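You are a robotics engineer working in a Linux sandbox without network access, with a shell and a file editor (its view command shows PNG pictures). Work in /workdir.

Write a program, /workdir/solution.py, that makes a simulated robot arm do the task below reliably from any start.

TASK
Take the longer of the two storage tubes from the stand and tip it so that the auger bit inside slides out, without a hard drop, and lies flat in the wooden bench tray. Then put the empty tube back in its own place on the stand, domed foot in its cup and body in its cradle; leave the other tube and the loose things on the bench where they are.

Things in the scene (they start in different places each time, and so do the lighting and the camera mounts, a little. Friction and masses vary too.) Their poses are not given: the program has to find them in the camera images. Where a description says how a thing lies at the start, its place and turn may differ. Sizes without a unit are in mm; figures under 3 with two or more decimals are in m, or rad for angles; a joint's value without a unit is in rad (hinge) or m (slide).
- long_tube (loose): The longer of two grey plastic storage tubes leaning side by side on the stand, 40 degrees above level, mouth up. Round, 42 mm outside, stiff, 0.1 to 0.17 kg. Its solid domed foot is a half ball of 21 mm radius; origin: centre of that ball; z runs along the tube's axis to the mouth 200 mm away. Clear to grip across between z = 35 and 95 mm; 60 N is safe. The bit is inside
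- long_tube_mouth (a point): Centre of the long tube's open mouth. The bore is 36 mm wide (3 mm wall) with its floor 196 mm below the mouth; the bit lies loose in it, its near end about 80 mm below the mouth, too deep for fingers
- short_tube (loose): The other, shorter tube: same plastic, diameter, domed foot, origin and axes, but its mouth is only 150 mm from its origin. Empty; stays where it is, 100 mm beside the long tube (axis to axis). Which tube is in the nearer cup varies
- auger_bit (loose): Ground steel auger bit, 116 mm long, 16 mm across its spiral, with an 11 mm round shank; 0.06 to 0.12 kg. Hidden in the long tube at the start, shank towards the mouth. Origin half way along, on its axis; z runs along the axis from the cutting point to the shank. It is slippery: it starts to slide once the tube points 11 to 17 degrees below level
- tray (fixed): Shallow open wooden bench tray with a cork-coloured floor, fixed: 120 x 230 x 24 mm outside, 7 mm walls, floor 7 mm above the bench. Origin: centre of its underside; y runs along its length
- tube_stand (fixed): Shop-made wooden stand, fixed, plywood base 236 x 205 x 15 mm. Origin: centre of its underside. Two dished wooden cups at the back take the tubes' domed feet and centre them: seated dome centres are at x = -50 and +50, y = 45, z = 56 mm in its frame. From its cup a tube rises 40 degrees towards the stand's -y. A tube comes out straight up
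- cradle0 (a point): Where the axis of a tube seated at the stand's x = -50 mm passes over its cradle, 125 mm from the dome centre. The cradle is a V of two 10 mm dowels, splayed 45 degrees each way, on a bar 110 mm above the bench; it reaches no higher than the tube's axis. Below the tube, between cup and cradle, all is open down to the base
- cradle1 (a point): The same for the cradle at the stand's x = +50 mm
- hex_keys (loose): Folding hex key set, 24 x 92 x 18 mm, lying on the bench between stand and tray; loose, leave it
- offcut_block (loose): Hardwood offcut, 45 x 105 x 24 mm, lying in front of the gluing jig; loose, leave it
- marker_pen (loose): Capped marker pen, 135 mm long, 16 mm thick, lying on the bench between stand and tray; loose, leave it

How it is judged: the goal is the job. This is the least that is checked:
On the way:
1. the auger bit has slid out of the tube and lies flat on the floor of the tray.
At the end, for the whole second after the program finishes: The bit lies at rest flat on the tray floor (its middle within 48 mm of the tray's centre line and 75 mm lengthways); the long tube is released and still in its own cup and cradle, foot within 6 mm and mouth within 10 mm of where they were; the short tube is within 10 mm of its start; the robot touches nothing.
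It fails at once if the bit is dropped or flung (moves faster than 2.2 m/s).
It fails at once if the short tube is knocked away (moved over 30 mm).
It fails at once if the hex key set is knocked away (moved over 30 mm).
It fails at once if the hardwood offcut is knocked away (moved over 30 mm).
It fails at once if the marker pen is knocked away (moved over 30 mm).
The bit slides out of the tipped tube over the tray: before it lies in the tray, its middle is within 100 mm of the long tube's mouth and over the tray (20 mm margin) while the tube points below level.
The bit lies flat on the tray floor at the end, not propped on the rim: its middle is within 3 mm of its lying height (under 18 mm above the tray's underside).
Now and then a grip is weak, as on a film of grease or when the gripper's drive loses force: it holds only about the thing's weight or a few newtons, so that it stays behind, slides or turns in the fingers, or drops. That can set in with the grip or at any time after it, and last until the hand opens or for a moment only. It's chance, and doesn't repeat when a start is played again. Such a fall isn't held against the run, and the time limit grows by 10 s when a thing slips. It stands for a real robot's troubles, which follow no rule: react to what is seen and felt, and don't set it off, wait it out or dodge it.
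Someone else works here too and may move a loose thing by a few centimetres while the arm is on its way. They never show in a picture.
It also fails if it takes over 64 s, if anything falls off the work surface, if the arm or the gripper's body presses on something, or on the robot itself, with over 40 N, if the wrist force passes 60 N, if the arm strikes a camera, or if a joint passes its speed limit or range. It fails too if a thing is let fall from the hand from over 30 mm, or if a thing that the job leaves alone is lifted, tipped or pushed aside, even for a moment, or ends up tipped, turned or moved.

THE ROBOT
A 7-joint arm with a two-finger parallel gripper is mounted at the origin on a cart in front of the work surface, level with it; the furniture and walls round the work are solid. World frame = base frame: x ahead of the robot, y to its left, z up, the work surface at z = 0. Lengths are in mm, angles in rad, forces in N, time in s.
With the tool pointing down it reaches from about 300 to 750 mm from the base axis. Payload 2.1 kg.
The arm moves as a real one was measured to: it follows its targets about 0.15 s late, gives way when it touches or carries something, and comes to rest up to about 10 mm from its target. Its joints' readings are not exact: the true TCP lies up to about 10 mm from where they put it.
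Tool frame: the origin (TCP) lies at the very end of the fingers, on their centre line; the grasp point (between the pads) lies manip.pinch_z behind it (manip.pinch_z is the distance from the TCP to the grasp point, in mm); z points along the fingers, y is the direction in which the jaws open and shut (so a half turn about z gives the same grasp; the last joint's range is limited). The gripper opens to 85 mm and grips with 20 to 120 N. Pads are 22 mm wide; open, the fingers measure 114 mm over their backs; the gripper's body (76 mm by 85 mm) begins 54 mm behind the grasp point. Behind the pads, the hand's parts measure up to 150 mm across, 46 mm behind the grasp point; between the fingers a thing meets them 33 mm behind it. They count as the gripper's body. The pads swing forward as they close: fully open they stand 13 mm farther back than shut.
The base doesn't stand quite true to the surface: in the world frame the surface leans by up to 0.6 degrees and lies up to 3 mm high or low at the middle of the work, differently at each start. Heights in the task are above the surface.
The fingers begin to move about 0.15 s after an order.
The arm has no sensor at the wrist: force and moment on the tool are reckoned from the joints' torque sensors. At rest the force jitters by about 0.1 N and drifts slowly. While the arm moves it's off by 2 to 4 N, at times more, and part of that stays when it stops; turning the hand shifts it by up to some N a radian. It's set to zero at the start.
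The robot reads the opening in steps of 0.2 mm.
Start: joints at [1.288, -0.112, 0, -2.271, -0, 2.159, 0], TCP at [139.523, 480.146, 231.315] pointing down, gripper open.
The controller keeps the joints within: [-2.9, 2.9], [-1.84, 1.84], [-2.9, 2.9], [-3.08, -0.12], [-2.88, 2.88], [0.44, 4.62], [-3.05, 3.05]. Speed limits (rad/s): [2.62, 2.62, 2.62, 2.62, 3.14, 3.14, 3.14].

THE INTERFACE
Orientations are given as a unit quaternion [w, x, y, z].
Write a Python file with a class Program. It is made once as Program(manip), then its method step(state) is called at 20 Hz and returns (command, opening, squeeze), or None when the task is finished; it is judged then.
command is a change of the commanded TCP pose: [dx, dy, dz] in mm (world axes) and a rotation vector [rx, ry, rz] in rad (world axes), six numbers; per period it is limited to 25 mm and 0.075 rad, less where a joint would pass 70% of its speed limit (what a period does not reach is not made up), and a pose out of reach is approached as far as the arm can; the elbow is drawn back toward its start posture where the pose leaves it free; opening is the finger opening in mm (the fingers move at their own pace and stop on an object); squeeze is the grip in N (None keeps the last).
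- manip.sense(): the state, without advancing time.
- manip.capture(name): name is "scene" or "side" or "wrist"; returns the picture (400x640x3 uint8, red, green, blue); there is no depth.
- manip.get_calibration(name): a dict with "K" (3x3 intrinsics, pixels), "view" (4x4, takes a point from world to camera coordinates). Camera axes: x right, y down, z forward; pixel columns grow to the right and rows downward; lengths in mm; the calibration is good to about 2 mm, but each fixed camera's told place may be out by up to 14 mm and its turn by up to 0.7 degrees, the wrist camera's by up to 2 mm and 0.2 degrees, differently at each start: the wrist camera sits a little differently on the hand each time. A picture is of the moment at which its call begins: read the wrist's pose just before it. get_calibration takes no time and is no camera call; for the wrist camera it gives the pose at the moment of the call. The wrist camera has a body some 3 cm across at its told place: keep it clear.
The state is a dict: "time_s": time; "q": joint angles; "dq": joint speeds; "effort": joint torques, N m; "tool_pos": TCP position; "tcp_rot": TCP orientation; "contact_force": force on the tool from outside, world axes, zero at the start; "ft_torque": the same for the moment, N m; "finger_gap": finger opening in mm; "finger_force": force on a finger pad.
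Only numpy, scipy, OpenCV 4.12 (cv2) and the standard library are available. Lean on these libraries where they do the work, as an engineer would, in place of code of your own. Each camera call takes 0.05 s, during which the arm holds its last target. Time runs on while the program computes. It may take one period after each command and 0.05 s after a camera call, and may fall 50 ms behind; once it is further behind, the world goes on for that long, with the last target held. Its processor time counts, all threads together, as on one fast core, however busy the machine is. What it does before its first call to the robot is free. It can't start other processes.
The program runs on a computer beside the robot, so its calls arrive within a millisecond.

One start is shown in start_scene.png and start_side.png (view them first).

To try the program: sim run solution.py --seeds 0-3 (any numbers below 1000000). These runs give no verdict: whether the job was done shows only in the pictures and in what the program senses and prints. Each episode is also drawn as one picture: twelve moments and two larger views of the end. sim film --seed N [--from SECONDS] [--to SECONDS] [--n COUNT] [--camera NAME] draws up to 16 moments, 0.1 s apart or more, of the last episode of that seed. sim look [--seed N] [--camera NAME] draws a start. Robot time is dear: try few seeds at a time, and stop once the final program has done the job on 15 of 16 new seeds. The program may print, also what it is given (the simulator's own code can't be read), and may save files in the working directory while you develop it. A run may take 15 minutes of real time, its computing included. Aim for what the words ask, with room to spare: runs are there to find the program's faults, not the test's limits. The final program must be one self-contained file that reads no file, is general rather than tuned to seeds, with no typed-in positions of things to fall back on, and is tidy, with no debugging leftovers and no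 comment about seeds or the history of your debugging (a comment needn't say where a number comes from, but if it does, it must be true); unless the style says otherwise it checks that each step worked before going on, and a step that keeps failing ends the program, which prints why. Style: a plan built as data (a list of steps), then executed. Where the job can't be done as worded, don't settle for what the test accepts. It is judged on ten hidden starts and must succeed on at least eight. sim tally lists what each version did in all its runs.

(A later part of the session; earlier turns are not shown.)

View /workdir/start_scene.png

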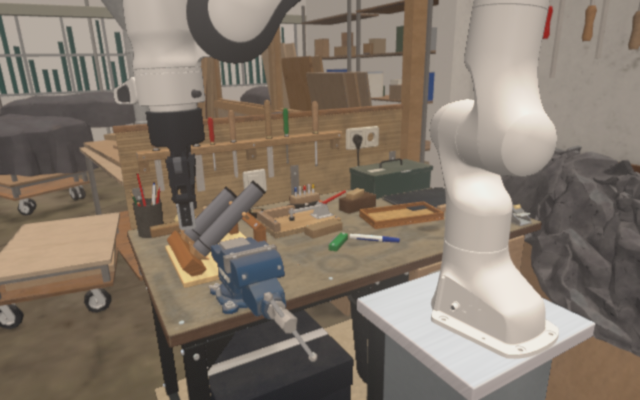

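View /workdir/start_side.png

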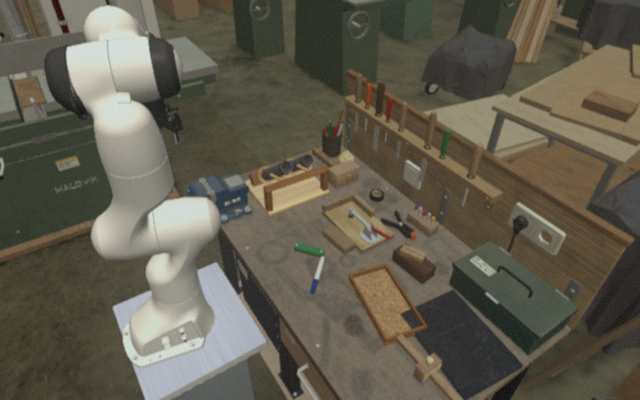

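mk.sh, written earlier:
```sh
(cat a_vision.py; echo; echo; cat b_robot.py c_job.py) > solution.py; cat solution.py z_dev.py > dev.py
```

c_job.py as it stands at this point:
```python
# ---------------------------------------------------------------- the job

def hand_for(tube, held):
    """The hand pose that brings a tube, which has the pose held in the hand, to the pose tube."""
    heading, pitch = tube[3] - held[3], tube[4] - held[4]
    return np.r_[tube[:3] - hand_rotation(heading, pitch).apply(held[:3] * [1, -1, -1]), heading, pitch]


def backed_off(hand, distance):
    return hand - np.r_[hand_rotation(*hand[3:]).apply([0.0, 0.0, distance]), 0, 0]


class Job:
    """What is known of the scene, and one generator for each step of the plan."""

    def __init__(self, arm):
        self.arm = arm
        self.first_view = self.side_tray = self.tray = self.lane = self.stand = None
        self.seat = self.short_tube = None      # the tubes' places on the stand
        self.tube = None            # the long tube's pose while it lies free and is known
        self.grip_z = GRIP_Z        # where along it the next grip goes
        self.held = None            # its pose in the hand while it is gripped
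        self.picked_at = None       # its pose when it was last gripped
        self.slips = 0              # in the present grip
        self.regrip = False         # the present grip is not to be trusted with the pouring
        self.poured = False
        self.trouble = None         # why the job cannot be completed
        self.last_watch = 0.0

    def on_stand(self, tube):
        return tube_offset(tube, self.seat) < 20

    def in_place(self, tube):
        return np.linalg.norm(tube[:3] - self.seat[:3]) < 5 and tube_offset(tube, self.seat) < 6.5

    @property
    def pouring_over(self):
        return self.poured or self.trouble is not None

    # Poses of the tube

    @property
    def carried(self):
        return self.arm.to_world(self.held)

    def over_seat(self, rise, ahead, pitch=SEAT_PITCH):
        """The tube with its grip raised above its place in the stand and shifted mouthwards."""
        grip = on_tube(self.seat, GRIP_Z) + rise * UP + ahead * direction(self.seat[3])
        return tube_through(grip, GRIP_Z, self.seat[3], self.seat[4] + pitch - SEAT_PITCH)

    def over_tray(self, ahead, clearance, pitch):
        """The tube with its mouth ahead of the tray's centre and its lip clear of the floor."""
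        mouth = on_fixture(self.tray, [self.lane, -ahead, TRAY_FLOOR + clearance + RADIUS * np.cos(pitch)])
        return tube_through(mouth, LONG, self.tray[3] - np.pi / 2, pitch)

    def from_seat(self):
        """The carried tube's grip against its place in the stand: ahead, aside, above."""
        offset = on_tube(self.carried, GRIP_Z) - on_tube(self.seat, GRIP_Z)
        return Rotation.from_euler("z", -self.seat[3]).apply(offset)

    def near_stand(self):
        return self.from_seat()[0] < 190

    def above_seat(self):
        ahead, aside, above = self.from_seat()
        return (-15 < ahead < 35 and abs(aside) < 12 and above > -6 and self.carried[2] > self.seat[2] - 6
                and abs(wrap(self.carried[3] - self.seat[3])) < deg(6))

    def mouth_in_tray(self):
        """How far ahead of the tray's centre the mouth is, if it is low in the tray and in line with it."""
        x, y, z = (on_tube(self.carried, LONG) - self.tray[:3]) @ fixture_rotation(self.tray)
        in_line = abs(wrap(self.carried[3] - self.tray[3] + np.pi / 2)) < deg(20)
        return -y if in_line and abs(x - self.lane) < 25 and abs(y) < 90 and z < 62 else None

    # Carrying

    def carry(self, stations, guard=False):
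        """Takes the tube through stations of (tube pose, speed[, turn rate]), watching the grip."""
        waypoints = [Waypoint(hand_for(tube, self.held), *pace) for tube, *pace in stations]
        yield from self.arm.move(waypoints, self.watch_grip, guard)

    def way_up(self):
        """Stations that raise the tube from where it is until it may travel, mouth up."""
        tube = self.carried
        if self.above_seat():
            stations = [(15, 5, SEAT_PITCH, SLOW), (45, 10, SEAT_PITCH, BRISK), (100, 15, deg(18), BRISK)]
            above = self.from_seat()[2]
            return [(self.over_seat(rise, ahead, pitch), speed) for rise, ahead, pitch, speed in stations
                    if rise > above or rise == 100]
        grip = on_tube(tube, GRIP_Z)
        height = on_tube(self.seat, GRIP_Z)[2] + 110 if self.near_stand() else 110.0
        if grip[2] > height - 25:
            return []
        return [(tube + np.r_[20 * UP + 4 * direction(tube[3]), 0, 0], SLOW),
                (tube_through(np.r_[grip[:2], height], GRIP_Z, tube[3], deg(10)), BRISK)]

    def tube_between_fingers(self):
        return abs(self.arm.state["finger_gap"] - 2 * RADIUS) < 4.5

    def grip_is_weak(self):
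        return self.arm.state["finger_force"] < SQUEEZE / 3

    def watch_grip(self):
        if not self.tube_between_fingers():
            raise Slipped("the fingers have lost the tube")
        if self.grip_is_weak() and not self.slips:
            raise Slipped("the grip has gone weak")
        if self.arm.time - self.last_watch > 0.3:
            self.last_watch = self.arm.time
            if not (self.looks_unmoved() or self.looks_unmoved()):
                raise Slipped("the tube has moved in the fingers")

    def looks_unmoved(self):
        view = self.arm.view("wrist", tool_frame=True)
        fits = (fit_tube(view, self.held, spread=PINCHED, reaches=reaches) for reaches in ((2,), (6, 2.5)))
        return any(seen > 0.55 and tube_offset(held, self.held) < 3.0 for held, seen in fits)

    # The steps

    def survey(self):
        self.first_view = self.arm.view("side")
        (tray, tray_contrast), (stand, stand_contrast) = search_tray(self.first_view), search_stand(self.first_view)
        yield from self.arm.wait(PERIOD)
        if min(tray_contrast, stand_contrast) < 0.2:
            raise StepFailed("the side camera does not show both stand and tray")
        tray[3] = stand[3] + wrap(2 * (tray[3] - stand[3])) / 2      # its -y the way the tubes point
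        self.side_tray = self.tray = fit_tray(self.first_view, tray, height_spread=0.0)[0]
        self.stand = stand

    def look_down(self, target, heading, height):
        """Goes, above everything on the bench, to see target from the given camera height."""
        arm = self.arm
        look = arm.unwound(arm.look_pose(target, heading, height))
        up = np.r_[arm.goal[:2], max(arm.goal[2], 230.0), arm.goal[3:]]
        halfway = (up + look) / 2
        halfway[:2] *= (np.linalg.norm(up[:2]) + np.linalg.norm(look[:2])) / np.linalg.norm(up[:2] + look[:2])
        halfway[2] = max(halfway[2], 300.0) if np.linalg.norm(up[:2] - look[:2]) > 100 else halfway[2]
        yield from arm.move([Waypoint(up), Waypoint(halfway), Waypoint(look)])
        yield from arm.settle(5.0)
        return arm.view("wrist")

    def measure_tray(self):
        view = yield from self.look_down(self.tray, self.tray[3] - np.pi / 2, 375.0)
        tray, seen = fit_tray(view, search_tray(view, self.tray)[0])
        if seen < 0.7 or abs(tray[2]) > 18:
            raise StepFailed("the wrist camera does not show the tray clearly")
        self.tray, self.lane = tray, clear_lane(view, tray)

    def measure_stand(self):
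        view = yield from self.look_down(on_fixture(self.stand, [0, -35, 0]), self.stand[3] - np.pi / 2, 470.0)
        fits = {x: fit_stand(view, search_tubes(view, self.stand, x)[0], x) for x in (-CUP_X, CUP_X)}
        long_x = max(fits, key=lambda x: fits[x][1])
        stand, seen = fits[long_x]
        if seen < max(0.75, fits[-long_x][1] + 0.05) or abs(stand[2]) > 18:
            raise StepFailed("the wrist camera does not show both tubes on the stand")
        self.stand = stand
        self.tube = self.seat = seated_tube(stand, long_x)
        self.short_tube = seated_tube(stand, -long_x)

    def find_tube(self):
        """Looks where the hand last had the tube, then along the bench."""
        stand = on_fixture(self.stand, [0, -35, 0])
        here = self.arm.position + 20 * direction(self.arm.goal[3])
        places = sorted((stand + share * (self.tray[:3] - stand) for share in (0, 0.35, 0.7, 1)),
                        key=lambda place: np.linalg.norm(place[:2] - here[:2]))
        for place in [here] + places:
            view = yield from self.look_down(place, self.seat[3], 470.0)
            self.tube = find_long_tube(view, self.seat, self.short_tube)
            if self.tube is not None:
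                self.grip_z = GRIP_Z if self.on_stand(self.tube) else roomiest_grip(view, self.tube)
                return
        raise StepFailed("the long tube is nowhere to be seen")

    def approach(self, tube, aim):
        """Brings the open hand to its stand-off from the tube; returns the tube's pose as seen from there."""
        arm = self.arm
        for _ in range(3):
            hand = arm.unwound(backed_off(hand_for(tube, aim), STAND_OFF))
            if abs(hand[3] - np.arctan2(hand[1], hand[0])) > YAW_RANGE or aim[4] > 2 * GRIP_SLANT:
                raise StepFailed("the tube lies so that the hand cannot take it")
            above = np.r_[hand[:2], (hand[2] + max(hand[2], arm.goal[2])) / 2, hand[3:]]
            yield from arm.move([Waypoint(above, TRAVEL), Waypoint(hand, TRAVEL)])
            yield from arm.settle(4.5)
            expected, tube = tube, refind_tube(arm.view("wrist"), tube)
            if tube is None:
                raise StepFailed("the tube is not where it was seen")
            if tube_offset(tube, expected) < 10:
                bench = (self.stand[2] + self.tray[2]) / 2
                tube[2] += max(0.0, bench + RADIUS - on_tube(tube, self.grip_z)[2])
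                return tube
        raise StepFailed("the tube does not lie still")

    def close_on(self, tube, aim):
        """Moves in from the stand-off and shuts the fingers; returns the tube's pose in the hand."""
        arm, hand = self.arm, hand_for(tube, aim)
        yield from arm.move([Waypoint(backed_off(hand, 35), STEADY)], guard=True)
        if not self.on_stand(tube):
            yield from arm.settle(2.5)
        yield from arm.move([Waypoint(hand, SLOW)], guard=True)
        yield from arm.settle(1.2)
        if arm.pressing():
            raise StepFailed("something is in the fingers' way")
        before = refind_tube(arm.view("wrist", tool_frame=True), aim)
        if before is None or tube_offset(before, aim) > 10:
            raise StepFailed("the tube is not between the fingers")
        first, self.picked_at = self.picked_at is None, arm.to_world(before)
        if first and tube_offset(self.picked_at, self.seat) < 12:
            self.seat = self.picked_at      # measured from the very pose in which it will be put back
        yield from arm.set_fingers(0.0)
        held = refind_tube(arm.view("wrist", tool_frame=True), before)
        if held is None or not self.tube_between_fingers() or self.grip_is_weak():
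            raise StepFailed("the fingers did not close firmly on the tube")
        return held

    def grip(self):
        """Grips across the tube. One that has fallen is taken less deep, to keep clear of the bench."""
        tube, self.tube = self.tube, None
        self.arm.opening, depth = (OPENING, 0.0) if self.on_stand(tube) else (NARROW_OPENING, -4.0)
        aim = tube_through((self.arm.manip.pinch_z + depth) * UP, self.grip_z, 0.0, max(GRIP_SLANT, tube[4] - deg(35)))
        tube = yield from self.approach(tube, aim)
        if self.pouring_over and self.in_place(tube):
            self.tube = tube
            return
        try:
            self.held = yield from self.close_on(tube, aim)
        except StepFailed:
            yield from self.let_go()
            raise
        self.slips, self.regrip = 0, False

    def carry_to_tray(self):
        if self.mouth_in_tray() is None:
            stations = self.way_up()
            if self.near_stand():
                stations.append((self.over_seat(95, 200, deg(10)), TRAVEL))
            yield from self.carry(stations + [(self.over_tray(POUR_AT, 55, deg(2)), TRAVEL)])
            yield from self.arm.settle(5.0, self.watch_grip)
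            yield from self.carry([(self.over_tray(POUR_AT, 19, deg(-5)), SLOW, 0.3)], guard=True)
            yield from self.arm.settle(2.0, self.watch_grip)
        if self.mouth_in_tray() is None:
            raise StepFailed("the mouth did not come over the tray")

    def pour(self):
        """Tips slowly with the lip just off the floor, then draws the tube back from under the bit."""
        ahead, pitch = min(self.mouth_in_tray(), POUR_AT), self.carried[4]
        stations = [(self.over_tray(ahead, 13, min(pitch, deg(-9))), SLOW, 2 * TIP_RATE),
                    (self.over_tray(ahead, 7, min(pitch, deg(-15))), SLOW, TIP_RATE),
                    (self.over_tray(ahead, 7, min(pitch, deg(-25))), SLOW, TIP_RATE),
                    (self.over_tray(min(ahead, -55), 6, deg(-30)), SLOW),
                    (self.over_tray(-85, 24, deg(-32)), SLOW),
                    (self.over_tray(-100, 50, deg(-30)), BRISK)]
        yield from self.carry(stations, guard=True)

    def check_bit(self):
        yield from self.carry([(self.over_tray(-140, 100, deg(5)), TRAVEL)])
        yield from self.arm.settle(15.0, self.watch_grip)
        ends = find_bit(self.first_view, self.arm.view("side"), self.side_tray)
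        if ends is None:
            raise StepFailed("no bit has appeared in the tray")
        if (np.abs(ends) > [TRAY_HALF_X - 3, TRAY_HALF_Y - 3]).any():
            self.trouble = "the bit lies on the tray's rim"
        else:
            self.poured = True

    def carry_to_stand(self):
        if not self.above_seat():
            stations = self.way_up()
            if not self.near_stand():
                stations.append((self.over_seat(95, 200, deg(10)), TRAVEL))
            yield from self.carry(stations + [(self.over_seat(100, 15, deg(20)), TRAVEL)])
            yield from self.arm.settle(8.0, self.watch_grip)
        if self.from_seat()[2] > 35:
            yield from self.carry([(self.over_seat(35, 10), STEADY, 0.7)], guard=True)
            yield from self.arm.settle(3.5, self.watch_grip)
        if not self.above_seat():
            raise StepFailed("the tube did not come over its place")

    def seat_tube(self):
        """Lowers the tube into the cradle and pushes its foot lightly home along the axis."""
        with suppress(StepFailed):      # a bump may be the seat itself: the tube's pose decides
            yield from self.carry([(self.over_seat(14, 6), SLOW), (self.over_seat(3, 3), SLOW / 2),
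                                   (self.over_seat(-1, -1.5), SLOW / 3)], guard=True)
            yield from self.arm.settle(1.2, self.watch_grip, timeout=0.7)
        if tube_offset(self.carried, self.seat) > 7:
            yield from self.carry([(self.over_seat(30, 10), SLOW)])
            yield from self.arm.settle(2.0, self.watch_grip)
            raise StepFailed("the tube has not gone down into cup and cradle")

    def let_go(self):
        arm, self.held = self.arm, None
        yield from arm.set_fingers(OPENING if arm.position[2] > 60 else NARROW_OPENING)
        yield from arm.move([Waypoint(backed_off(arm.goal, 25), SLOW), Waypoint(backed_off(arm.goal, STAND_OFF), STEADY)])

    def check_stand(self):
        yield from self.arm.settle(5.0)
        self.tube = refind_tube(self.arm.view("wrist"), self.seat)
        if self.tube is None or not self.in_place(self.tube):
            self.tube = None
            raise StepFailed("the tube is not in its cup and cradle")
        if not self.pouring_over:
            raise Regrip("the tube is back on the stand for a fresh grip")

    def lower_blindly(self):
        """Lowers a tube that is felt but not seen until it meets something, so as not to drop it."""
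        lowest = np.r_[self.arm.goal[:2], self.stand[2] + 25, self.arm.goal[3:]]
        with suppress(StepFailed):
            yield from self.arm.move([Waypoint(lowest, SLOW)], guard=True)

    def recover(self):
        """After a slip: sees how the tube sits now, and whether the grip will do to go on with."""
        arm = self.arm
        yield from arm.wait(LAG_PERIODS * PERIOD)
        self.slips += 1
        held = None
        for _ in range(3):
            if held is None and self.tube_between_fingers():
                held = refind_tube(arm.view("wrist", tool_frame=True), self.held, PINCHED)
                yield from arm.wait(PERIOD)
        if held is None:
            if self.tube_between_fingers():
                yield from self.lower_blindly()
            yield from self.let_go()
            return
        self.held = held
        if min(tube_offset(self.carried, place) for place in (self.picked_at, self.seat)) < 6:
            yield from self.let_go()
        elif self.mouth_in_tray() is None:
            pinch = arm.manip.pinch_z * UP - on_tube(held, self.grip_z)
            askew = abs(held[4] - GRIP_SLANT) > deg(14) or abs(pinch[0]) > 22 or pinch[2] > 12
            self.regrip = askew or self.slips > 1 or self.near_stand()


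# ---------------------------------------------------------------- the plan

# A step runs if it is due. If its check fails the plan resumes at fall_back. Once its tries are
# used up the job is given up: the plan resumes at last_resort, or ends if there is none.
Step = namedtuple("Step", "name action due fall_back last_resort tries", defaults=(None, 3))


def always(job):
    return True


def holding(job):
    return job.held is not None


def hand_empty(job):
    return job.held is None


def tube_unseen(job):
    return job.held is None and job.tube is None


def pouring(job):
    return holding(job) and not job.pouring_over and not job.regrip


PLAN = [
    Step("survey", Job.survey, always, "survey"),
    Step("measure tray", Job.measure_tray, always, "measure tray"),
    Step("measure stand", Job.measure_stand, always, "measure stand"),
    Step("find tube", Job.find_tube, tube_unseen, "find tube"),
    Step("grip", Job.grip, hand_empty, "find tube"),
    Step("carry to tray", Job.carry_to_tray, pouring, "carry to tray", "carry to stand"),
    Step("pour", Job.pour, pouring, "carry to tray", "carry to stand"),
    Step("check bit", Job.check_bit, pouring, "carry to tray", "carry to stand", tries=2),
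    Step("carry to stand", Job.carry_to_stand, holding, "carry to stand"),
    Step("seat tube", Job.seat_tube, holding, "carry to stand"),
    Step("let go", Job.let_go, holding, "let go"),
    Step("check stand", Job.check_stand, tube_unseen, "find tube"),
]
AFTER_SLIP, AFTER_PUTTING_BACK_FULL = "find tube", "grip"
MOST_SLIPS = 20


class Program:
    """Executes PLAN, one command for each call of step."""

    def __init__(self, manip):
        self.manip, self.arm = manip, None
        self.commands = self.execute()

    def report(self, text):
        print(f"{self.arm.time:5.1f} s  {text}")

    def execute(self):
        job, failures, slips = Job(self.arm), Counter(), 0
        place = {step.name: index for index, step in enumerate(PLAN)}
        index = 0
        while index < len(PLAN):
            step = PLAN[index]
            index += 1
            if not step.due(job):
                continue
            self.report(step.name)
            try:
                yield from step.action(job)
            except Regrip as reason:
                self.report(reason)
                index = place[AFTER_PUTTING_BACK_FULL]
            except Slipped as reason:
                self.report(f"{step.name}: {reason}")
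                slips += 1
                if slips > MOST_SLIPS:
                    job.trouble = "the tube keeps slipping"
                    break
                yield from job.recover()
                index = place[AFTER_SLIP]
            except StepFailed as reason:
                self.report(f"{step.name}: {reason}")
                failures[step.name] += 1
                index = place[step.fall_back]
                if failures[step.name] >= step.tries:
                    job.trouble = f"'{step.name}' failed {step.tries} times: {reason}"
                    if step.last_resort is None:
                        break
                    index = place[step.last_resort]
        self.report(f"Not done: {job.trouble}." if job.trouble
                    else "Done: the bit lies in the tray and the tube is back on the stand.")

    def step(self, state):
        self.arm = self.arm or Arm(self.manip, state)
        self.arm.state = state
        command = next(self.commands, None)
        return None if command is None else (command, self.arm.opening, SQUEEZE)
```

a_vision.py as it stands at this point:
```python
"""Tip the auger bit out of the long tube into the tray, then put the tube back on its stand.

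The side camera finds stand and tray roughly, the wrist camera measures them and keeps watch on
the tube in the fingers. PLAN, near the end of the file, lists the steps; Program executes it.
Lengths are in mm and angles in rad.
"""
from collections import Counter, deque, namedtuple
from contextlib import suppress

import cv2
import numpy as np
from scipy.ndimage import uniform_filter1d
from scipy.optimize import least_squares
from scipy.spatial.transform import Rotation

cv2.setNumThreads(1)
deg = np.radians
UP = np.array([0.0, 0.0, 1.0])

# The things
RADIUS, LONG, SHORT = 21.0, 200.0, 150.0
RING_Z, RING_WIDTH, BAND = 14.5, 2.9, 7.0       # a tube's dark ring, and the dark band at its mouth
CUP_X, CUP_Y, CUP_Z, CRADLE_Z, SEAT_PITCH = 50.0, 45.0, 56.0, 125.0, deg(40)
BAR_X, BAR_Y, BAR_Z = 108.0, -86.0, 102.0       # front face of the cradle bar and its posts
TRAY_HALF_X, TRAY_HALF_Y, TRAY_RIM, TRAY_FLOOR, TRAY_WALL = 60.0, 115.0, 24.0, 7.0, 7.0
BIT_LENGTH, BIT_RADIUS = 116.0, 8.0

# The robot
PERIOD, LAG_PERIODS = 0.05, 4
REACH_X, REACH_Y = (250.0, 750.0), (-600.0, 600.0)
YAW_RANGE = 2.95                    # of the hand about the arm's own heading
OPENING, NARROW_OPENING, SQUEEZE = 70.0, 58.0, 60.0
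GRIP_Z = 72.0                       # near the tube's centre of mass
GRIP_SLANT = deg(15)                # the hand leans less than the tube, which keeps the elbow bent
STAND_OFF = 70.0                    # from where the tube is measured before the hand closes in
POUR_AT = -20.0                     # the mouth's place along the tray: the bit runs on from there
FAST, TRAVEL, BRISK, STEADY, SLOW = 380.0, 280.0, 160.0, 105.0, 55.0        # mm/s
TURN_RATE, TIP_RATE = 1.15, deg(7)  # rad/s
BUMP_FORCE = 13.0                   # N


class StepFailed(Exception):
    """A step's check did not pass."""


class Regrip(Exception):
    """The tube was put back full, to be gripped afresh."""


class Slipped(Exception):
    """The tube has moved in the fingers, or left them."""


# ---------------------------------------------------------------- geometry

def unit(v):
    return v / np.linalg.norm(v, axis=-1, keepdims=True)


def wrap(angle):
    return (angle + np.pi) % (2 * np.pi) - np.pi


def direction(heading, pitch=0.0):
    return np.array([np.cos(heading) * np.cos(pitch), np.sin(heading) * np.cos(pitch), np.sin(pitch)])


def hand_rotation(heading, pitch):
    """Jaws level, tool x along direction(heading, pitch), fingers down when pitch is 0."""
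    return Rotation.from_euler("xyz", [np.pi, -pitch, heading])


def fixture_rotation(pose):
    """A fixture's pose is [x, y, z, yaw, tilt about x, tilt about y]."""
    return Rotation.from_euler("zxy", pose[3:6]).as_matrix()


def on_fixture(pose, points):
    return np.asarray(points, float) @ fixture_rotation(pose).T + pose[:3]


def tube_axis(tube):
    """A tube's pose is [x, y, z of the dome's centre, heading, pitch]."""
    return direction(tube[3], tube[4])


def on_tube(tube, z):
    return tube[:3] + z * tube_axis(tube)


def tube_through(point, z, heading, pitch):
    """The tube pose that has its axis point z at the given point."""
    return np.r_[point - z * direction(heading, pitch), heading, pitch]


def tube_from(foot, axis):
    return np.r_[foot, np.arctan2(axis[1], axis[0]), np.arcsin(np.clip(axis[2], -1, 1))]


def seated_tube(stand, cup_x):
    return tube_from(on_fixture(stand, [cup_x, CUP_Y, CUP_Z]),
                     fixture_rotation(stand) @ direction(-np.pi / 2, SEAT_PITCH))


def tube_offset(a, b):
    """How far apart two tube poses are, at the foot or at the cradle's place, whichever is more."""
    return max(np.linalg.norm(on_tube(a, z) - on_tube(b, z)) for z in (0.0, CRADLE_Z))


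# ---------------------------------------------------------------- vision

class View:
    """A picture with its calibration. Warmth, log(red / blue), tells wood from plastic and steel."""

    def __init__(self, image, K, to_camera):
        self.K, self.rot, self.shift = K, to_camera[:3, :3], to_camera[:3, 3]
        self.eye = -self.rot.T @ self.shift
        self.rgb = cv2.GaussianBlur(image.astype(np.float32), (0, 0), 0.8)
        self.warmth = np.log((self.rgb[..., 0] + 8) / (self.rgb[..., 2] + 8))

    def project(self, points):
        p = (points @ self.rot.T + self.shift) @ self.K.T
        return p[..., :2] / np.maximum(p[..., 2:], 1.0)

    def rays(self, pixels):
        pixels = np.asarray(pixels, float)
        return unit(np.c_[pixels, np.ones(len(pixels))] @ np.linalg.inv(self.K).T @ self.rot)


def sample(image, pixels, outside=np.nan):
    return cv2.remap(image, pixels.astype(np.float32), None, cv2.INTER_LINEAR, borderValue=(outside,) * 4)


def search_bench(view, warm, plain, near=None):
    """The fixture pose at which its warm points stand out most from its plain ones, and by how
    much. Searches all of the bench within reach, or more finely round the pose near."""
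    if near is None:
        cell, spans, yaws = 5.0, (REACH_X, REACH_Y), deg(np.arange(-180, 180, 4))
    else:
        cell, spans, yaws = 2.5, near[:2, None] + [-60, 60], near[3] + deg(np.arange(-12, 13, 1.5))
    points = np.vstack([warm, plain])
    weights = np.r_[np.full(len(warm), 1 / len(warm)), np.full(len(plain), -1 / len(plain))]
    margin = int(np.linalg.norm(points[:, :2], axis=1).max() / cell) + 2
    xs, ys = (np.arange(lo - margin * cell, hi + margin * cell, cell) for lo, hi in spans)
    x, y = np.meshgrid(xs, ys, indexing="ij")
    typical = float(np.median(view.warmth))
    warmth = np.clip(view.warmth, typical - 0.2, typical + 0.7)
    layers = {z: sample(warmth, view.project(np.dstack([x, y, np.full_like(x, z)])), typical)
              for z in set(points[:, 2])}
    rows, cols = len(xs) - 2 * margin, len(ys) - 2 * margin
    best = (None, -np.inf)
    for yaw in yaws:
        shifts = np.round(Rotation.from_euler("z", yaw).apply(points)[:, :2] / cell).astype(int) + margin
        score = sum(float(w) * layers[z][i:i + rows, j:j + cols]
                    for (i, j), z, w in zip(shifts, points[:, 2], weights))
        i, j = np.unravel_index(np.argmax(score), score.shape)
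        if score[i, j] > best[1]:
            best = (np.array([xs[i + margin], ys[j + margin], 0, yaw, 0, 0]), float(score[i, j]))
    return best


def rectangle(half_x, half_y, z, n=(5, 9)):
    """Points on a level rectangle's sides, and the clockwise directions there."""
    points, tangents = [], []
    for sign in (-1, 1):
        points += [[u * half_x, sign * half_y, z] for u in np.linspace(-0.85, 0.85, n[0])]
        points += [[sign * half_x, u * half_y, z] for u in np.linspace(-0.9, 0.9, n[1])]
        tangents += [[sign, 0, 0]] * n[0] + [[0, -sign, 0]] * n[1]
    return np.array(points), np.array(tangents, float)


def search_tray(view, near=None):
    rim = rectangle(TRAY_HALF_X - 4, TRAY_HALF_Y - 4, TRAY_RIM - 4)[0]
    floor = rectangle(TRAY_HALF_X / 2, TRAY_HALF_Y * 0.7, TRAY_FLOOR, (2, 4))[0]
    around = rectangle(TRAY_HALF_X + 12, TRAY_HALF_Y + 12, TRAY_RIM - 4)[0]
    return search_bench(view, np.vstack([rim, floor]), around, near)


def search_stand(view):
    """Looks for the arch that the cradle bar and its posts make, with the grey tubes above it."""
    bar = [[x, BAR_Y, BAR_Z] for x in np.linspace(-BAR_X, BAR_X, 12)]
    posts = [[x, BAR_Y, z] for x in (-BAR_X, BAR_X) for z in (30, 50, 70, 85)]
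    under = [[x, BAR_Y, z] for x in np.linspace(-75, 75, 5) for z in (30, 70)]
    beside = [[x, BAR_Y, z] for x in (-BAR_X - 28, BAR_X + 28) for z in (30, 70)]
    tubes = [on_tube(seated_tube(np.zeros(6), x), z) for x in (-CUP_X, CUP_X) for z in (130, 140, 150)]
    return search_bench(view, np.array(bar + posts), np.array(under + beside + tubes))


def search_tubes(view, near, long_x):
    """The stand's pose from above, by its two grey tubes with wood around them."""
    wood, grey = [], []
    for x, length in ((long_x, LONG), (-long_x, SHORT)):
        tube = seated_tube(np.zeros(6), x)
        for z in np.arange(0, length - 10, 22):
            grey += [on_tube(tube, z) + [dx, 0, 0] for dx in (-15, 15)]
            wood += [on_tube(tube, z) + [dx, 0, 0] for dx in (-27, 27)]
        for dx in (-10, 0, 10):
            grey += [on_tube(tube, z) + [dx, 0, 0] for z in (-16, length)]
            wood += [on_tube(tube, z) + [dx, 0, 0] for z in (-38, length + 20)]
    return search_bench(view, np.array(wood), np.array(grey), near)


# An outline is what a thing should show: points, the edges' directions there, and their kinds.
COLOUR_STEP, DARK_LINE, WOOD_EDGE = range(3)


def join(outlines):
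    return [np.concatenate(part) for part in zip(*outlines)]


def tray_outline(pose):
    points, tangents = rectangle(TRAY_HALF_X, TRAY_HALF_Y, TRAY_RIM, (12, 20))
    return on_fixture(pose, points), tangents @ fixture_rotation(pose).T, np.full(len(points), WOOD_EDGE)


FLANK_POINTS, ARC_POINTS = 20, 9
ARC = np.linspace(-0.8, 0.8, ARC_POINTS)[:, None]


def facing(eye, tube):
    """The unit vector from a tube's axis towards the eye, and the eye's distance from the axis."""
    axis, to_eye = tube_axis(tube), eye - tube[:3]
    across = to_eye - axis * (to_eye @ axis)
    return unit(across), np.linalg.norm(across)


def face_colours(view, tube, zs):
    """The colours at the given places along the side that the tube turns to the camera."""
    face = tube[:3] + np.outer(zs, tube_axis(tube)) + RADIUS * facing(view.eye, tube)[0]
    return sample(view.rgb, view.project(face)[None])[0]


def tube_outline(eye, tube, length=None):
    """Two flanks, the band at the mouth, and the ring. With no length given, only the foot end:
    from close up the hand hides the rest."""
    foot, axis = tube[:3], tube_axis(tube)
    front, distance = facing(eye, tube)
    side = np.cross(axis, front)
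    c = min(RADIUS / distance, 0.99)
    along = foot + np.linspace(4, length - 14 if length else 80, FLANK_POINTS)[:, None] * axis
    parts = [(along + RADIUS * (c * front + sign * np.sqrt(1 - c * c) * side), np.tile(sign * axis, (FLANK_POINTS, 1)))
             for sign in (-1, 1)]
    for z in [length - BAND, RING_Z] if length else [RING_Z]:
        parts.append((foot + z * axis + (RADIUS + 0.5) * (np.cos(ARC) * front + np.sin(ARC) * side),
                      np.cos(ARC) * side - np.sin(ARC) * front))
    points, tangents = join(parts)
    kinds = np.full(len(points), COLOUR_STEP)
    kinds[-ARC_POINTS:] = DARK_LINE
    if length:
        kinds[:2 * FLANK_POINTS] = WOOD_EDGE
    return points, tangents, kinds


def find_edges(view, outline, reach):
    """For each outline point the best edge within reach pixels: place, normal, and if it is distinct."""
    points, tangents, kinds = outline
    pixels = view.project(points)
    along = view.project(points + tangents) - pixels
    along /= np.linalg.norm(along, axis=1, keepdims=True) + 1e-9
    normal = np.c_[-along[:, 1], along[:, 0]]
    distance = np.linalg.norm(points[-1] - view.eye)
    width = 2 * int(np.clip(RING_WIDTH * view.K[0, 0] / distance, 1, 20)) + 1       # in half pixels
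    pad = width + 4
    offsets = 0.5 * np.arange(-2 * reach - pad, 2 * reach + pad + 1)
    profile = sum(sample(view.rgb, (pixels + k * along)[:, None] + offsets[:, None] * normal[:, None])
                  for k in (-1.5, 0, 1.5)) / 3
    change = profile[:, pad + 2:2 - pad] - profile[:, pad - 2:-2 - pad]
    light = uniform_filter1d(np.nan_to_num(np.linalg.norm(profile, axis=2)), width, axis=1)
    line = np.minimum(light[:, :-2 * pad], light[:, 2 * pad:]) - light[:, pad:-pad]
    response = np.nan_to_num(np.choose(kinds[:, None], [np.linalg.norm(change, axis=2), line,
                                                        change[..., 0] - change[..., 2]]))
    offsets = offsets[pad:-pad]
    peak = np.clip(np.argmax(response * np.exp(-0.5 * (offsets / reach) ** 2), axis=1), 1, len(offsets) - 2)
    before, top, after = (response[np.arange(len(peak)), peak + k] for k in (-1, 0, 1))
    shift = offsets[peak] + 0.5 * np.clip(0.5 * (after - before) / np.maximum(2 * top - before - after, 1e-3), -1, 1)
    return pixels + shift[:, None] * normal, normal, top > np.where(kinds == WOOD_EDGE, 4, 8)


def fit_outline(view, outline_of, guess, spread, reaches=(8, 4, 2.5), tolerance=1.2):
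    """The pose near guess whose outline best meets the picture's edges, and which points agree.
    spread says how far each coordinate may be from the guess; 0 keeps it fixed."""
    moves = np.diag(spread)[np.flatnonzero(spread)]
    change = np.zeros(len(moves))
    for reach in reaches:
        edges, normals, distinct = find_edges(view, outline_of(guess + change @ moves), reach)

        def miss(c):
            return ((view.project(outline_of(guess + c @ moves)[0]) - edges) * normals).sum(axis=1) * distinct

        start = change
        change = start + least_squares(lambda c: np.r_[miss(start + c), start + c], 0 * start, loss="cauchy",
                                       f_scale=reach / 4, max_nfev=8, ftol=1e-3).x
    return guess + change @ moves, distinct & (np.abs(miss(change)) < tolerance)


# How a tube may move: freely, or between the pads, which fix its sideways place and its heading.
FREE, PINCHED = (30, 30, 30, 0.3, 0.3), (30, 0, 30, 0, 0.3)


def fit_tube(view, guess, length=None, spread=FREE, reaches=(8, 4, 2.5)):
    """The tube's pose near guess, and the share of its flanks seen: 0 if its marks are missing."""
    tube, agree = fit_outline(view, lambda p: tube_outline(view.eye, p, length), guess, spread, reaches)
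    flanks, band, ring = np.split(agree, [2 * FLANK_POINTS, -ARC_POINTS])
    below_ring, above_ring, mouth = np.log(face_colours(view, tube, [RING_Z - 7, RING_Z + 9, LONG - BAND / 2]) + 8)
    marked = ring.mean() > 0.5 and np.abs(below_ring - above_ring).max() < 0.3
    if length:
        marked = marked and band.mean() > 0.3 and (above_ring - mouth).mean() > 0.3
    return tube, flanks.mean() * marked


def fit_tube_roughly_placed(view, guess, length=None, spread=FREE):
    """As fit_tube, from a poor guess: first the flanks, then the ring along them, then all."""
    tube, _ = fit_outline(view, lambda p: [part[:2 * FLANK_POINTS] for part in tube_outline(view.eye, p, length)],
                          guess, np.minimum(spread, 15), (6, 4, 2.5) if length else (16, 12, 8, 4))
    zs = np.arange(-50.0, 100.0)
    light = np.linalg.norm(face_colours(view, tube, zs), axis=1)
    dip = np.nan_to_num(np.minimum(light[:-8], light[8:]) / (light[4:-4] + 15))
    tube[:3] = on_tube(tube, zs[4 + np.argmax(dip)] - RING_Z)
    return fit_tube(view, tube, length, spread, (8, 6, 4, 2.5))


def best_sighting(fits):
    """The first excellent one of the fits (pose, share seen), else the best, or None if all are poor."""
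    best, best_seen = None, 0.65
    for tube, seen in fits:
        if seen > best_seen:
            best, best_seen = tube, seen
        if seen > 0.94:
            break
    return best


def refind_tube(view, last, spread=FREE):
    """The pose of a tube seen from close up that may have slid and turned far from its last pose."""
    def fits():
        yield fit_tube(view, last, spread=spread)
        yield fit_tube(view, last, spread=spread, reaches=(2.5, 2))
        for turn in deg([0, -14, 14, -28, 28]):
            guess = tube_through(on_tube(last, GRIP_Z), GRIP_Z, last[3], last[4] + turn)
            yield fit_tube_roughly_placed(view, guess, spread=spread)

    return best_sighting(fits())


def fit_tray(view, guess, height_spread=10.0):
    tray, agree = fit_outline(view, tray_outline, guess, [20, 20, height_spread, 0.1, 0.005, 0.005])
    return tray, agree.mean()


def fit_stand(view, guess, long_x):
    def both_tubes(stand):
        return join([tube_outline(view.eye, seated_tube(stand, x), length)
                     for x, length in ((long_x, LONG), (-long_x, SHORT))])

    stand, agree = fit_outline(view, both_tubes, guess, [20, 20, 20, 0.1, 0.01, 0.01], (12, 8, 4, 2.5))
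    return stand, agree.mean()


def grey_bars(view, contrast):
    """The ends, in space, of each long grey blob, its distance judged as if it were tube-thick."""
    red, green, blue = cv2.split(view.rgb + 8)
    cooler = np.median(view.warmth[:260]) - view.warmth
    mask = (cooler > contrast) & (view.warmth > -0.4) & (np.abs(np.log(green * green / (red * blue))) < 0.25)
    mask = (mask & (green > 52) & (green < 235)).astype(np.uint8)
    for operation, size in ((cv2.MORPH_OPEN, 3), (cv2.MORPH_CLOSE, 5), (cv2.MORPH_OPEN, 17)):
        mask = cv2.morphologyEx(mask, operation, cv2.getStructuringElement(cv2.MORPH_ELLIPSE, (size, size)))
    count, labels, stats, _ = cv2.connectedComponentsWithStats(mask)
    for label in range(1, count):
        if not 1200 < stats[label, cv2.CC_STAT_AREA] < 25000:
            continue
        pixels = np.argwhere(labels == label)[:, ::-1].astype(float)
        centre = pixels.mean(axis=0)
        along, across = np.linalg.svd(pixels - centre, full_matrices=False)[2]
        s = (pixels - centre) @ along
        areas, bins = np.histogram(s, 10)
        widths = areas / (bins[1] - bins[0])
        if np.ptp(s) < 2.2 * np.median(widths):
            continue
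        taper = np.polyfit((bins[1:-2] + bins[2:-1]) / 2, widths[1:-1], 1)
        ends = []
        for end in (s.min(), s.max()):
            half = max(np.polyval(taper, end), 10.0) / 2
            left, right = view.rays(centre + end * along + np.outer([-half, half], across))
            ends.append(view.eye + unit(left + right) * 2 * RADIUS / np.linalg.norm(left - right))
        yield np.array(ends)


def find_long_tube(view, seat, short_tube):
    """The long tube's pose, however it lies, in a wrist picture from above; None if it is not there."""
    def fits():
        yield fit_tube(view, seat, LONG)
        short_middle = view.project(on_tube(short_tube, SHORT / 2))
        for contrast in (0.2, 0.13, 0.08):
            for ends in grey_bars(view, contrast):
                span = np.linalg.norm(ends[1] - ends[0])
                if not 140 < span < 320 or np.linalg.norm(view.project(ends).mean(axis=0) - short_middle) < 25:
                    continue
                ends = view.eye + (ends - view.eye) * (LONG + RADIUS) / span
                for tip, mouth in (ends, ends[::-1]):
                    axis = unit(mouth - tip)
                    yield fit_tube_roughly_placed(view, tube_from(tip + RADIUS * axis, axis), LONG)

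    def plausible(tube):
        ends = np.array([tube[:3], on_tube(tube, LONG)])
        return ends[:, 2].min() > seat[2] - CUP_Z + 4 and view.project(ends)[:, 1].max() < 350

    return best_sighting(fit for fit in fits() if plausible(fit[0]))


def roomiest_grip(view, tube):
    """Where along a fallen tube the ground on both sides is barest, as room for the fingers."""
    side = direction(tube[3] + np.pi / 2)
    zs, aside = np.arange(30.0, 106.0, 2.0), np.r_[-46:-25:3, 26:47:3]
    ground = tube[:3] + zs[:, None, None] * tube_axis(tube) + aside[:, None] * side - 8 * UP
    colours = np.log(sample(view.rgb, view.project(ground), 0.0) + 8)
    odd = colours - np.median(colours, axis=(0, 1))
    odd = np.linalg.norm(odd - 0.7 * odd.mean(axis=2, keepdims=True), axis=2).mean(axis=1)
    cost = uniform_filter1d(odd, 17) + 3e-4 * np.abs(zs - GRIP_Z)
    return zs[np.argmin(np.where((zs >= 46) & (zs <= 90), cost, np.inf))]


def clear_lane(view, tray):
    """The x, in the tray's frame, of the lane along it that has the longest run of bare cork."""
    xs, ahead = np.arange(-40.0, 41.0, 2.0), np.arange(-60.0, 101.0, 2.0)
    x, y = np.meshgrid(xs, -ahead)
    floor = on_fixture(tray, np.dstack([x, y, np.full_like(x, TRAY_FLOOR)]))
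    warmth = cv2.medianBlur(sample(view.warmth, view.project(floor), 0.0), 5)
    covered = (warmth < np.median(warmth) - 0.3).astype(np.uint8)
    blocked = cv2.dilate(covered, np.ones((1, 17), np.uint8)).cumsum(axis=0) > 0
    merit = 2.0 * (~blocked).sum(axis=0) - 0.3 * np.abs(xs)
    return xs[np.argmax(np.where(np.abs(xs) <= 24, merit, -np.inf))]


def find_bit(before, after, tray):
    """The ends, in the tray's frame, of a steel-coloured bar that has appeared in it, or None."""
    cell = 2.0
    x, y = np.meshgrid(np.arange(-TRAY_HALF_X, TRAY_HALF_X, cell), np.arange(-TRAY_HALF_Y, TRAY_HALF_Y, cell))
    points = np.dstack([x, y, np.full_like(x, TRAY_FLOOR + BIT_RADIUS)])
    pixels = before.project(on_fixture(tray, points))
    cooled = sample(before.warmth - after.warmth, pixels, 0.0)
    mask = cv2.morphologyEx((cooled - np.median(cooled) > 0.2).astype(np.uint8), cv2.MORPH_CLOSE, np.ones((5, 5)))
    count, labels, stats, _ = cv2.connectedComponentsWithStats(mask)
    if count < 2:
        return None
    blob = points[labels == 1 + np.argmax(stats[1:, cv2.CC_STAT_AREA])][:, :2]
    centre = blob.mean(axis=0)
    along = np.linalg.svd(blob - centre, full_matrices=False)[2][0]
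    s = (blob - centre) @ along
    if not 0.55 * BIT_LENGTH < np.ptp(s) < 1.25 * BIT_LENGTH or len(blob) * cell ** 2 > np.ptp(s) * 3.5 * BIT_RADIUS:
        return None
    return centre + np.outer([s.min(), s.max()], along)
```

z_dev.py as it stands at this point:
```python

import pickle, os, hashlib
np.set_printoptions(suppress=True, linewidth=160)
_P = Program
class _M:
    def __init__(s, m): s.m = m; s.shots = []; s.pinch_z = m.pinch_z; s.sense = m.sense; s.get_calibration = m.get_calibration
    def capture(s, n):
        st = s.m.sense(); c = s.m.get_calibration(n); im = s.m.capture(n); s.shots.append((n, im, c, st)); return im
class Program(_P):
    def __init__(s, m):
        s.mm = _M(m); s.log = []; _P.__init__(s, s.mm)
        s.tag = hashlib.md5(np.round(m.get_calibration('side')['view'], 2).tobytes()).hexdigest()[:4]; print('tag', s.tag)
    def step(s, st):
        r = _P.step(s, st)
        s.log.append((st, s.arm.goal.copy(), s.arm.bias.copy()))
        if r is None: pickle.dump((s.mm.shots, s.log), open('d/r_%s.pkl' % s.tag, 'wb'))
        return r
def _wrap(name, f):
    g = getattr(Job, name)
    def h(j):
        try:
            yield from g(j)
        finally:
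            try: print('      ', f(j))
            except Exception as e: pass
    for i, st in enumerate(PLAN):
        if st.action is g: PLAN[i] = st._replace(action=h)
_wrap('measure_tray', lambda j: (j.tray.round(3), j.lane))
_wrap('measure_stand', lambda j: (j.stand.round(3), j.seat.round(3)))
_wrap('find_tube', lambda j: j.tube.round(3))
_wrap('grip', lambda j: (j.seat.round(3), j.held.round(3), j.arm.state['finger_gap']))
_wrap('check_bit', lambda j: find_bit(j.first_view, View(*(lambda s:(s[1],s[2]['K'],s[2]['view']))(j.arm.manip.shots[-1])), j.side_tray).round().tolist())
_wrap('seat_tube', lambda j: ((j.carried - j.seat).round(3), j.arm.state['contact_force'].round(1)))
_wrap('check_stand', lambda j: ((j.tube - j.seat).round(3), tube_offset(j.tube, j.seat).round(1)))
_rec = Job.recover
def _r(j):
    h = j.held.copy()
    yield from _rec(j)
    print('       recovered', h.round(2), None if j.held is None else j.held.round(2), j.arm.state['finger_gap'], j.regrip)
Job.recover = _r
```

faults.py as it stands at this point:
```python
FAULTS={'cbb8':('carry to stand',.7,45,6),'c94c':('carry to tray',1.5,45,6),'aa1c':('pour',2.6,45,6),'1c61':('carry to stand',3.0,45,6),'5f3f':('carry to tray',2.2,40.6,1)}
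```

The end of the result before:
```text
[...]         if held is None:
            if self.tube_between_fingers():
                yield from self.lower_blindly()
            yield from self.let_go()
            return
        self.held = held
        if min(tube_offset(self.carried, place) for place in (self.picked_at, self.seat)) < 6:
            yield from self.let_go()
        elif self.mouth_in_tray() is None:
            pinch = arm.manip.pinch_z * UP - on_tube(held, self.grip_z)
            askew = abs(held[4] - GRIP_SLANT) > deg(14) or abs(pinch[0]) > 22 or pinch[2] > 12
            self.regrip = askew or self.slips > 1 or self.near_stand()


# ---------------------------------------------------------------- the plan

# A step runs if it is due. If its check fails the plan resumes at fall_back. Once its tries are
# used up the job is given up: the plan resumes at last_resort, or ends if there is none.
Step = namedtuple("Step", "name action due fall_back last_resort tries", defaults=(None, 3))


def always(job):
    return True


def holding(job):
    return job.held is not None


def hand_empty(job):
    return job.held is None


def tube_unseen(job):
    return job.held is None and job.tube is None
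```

```bash
cd /workdir; python3 - <<'E'
s=open('c_job.py').read()
def rep(a,b):
    global s
    assert a in s,a
    s=s.replace(a,b)
rep('''            yield from self.carry(stations + [(self.over_tray(POUR_AT, 55, deg(2)), TRAVEL)])
''','''            if self.pour_begun:     # the bit may be out already
                yield from self.look_for_bit(stations)
                stations = []
                if self.pouring_over:
                    return
            yield from self.carry(stations + [(self.over_tray(POUR_AT, 55, deg(2)), TRAVEL)])
''')
rep("        ahead, pitch = min(self.mouth_in_tray(), POUR_AT)","        self.pour_begun = True\n        ahead, pitch = min(self.mouth_in_tray(), POUR_AT)")
rep("        self.poured = False\n","        self.pour_begun = self.poured = False\n")
a=s.index("    def check_bit");b=s.index("    def carry_to_stand")
s=s[:a]+'''    def look_for_bit(self, stations):
        """Takes the tube through the stations to where it hides none of the tray, and looks into the tray."""
        yield from self.carry(stations + [(self.over_tray(-140, 100, deg(5)), TRAVEL)])
        yield from self.arm.settle(15.0, self.watch_grip)
        ends = find_bit(self.first_view, self.arm.view("side"), self.side_tray)
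        if ends is not None:
            self.poured = (np.abs(ends) < [TRAY_HALF_X - 3, TRAY_HALF_Y - 3]).all()
            if not self.poured:
                self.trouble = "the bit lies on the tray's rim"

    def check_bit(self):
        yield from self.look_for_bit([])
        if not self.pouring_over:
            raise StepFailed("no bit has appeared in the tray")

'''+s[b:]
rep("            if not (self.looks_unmoved() or self.looks_unmoved()):","            if not any(self.looks_unmoved() for _ in range(2)):     # one picture may mislead")
rep("        yield from arm.move([Waypoint(backed_off(arm.goal, 25), SLOW), Waypoint(backed_off(arm.goal, STAND_OFF), STEADY)])","        yield from arm.move([Waypoint(backed_off(arm.goal, 25), SLOW),\n                             Waypoint(backed_off(arm.goal, STAND_OFF), STEADY)])")
open('c_job.py','w').write(s)
s=open('a_vision.py').read()
rep(", TRAY_WALL = 60.0, 115.0, 24.0, 7.0, 7.0"," = 60.0, 115.0, 24.0, 7.0")
rep("    return zs[np.argmin(np.where((zs >= 46) & (zs <= 90), cost, np.inf))]\n","    return zs[np.argmin(np.where((zs >= 46) & (zs <= 90), cost, np.inf))]\n")
rep("COLOUR_STEP, DARK_LINE, WOOD_EDGE = range(3)","# A wood edge has its warmer side to the right of its direction in the picture.\nCOLOUR_STEP, DARK_LINE, WOOD_EDGE = range(3)")
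rep("np.median(view.warmth[:260])","np.median(view.warmth[:FINGER_ROW])")
rep("[:, 1].max() < 350","[:, 1].max() < PALM_ROW")
rep("YAW_RANGE = ","FINGER_ROW, PALM_ROW = 260, 350     # where the hand begins to hide the wrist camera's picture\nYAW_RANGE = ")
open('a_vision.py','w').write(s)
s=open('z_dev.py').read()
rep("if r is None: pickle.dump","if r is None and len(s.mm.shots) < 80: pickle.dump")
open('z_dev.py','w').write(s)
E
sh mk.sh; cat > y2.py <<'E'
_wg = Job.watch_grip
def _w(j):
    for ev in SOFT.get(_TAG[0], []):
        if ev[0] in _starts and j.arm.time >= _starts[ev[0]] + ev[1] and len(ev) == 2:
            ev.append(1); j.held = j.held + [7, 0, 2, 0, .08]; print('SOFT', j.arm.time)
    _wg(j)
Job.watch_grip = _w
_TAG = [None]
_P3 = Program
class Program(_P3):
    def __init__(s, m):
        _P3.__init__(s, m); _TAG[0] = s.tag
E
cat > faults.py <<'E'
FAULTS={'1204':('carry to tray',2.6,41.5,1),'cbb8':('carry to stand',.7,45,6)}
SOFT={'71c4':[['carry to tray',1.0],['pour',4.7]],'bb95':[['pour',1.5],['seat tube',1.9]],'266e':[['carry to tray',2.7],['carry to tray',3.8]]}
E
cat dev.py faults.py y_fault.py y2.py > devf.py; (sim run devf.py --seeds 0-3;sim run devf.py --seeds 5) > o.txt; grep -vE 's  (survey|measure)' o.txt
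```

```text
seed 0: ran (46.53 s, 0.33 s of it while the program computed)
  peaks (forces smoothed over 0.04 s; joint_speed as a share of its limit): {'wrist_N': 5.24, 'joint_speed': 0.59}
  printed:
    tag 71c4
           (array([ 446.728, -264.9  ,    1.762,   -0.248,   -0.003,   -0.   ]), np.float64(0.0))
           (array([509.243, 330.217,   7.778,  -0.156,   0.008,  -0.008]), array([565.192, 366.445,  64.507,  -1.732,   0.689]))
      7.5 s  grip
           (array([563.32 , 368.993,  64.576,  -1.739,   0.687]), array([-70.871,   1.142,  -0.933,  -0.003,   0.247]), 40.0)
     12.6 s  carry to tray
    SOFT 13.5667
     13.6 s  carry to tray: the tube has moved in the fingers
           recovered [-63.87   1.14   1.07  -0.     0.33] [-70.92   1.16  -0.8   -0.     0.24] 40.0 True
     14.0 s  carry to stand
     15.3 s  seat tube
           (array([ 0.569,  0.093,  0.202, -0.001,  0.007]), array([ -3.4, -10.2,  -0.1]))
     17.8 s  let go
     19.7 s  check stand
           (array([ 0.073, -0.525, -0.029, -0.001,  0.005]), np.float64(0.5))
     19.8 s  the tube is back on the stand for a fresh grip
     19.8 s  grip
           (array([563.32 , 368.993,  64.576,  -1.739,   0.687]), array([-70.729,   1.651,   0.004,  -0.009,   0.251]), 40.160000000000004)
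     24.1 s  carry to tray
     30.5 s  pour
    SOFT 35.2083
     35.3 s  pour: the tube has moved in the fingers
           recovered [-63.73   1.65   2.    -0.01   0.33] [-69.5    1.65   0.3   -0.01   0.25] 40.160000000000004 False
     35.6 s  carry to tray
     36.8 s  carry to stand
     40.7 s  seat tube
           (array([ 0.078, -0.693,  0.699, -0.013,  0.007]), array([ -2.6, -10.4,   4.6]))
     43.2 s  let go
     45.1 s  check stand
           (array([ 0.482, -0.892, -0.512, -0.005,  0.007]), np.float64(1.1))
     45.2 s  Done: the bit lies in the tray and the tube is back on the stand.
seed 1: ran (39.38 s, 0.33 s of it while the program computed)
  peaks (forces smoothed over 0.04 s; joint_speed as a share of its limit): {'wrist_N': 4.85, 'joint_speed': 0.54}
  printed:
    tag bb95
           (array([ 435.011, -273.395,    1.064,    0.114,   -0.002,    0.   ]), np.float64(0.0))
           (array([498.684, 328.555,   2.073,   0.031,  -0.001,  -0.003]), array([547.099, 375.184,  58.133,  -1.541,   0.7  ]))
      7.3 s  grip
           (array([544.055, 378.472,  58.932,  -1.543,   0.701]), array([-69.196,  -0.93 ,   0.149,  -0.003,   0.241]), 40.0)
     12.8 s  carry to tray
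     18.8 s  pour
    SOFT 20.2917
     20.5 s  pour: the tube has moved in the fingers
           recovered [-62.2   -0.93   2.15  -0.     0.32] [-69.58  -0.9    1.43  -0.     0.23] 40.0 False
     20.9 s  carry to tray
     20.9 s  pour
     24.8 s  check bit
           [[4.0, -87.0], [1.0, 27.0]]
     26.0 s  carry to stand
     30.1 s  seat tube
    SOFT 32.0333
           (array([ 0.293, -5.186,  5.564, -0.012,  0.084]), array([-4.6,  5.1, -0.9]))
     32.2 s  seat tube: the tube has moved in the fingers
           recovered [-62.58  -0.9    3.43  -0.     0.31] None 69.92000000000002 False
     34.4 s  find tube
           [546.785 375.208  55.538  -1.548   0.691]
     36.1 s  grip
     37.9 s  Done: the bit lies in the tray and the tube is back on the stand.
seed 2: ran (35.31 s, 0.41 s of it while the program computed)
  peaks (forces smoothed over 0.04 s; joint_speed as a share of its limit): {'wrist_N': 9.75, 'joint_speed': 0.48}
  printed:
    tag 1204
           (array([ 459.29 , -256.196,   -2.201,   -0.092,   -0.002,   -0.001]), np.float64(0.0))
           (array([491.661, 307.56 ,   2.82 ,  -0.052,   0.012,  -0.013]), array([543.198, 349.213,  60.004,  -1.634,   0.686]))
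      7.2 s  grip
           (array([540.173, 351.21 ,  60.699,  -1.636,   0.692]), array([-68.772,   0.864,  -0.401,  -0.005,   0.25 ]), 40.160000000000004)
     12.6 s  carry to tray
    FAULT 15.1667 ('carry to tray', 2.6, 41.5, 1)
     15.4 s  carry to tray: the grip has gone weak
           recovered [-68.77   0.86  -0.4   -0.     0.25] [-68.86   0.86   0.31  -0.     0.25] 40.160000000000004 False
     15.8 s  carry to tray
     19.3 s  pour
     24.5 s  check bit
           [[4.0, -89.0], [4.0, 27.0]]
     25.6 s  carry to stand
     29.4 s  seat tube
           (array([ 0.396,  0.246,  0.416, -0.015,  0.006]), array([-2.3, -1.2,  1.5]))
     31.9 s  let go
     33.8 s  check stand
           (array([ 0.842, -1.624, -0.306, -0.005,  0.019]), np.float64(1.9))
     34.0 s  Done: the bit lies in the tray and the tube is back on the stand.
seed 3: ran (50.4 s, 0.15 s of it while the program computed)
  peaks (forces smoothed over 0.04 s; joint_speed as a share of its limit): {'wrist_N': 6.62, 'joint_speed': 0.54}
  printed:
    tag 266e
           (array([ 455.783, -227.776,   -2.25 ,   -0.262,   -0.002,   -0.001]), np.float64(0.0))
           (array([476.679, 293.593,   1.176,   0.01 ,   0.003,  -0.018]), array([525.188, 338.924,  58.211,  -1.576,   0.695]))
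      7.2 s  grip
           (array([523.058, 342.716,  58.325,  -1.582,   0.687]), array([-70.444,   0.738,  -0.15 ,  -0.006,   0.236]), 40.0)
     12.8 s  carry to tray
    SOFT 15.5
     15.8 s  carry to tray: the tube has moved in the fingers
           recovered [-63.44   0.74   1.85  -0.01   0.32] [-70.56   0.77   0.52  -0.01   0.23] 40.0 False
     16.1 s  carry to tray
    SOFT 16.55
     16.8 s  carry to tray: the tube has moved in the fingers
           recovered [-63.56   0.77   2.52  -0.01   0.31] [-69.98   0.77   0.61  -0.01   0.23] 40.0 True
     17.1 s  carry to stand
     20.7 s  seat tube
           (array([ 0.508, -0.194,  0.711, -0.015,  0.006]), array([-0.6, -3.5,  0.2]))
     23.2 s  let go
     25.1 s  check stand
           (array([ 0.521, -0.585,  0.054, -0.001,  0.013]), np.float64(1.5))
     25.4 s  the tube is back on the stand for a fresh grip
     25.4 s  grip
           (array([523.058, 342.716,  58.325,  -1.582,   0.687]), array([-70.167,   0.786,  -0.278,  -0.006,   0.249]), 40.160000000000004)
     28.9 s  carry to tray
     34.5 s  pour
     39.6 s  check bit
           [[2.0, -105.0], [2.0, 7.0]]
     40.8 s  carry to stand
     44.5 s  seat tube
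           (array([ 0.396,  0.236,  0.014, -0.015,  0.006]), array([-1.5, -5.1, -0.9]))
     47.0 s  let go
     48.8 s  check stand
           (array([ 0.59 , -0.384,  0.06 , -0.002,  0.005]), np.float64(0.7))
     49.0 s  Done: the bit lies in the tray and the tube is back on the stand.
seed 0 drawn, picture: /workdir/pics/film_36_0.png
seed 1 drawn, picture: /workdir/pics/film_36_1.png
seed 2 drawn, picture: /workdir/pics/film_36_2.png
seed 3 drawn, picture: /workdir/pics/film_36_3.png
4 run
seed 5: ran (47.26 s, 1.11 s of it while the program computed)
  peaks (forces smoothed over 0.04 s; joint_speed as a share of its limit): {'wrist_N': 7.76, 'joint_speed': 0.44}
  printed:
    tag cbb8
           (array([ 444.732, -227.666,   -2.805,    0.014,   -0.001,   -0.001]), np.float64(0.0))
           (array([529.984, 324.742,   3.092,  -0.132,   0.011,  -0.019]), array([485.262, 375.285,  58.826,  -1.717,   0.684]))
      7.0 s  grip
           (array([482.005, 376.182,  58.723,  -1.714,   0.692]), array([-68.877,   1.224,  -0.308,  -0.006,   0.244]), 40.160000000000004)
     12.9 s  carry to tray
     19.5 s  pour
     24.6 s  check bit
           [[3.0, -107.0], [2.0, 7.0]]
     25.8 s  carry to stand
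    FAULT 26.475 ('carry to stand', 0.7, 45, 6)
     26.7 s  carry to stand: the grip has gone weak
           recovered [-68.88   1.22  -0.31  -0.01   0.24] None 69.92000000000002 False
     29.2 s  find tube
           [458.761 159.93   18.601  -1.792   0.024]
     30.2 s  grip
           (array([482.005, 376.182,  58.723,  -1.714,   0.692]), array([-71.76 ,   0.733,  -7.335,   0.001,   0.24 ]), 40.64)
     36.8 s  carry to stand
     41.3 s  seat tube
           (array([ 0.292,  0.033,  0.254, -0.014,  0.004]), array([ 0.9, -4. ,  0.9]))
     43.8 s  let go
     45.7 s  check stand
           (array([ 0.26 , -1.13 , -0.644, -0.003,  0.014]), np.float64(1.3))
     45.9 s  Done: the bit lies in the tray and the tube is back on the stand.
seed 5 drawn, picture: /workdir/pics/film_37_5.png
1 run
```

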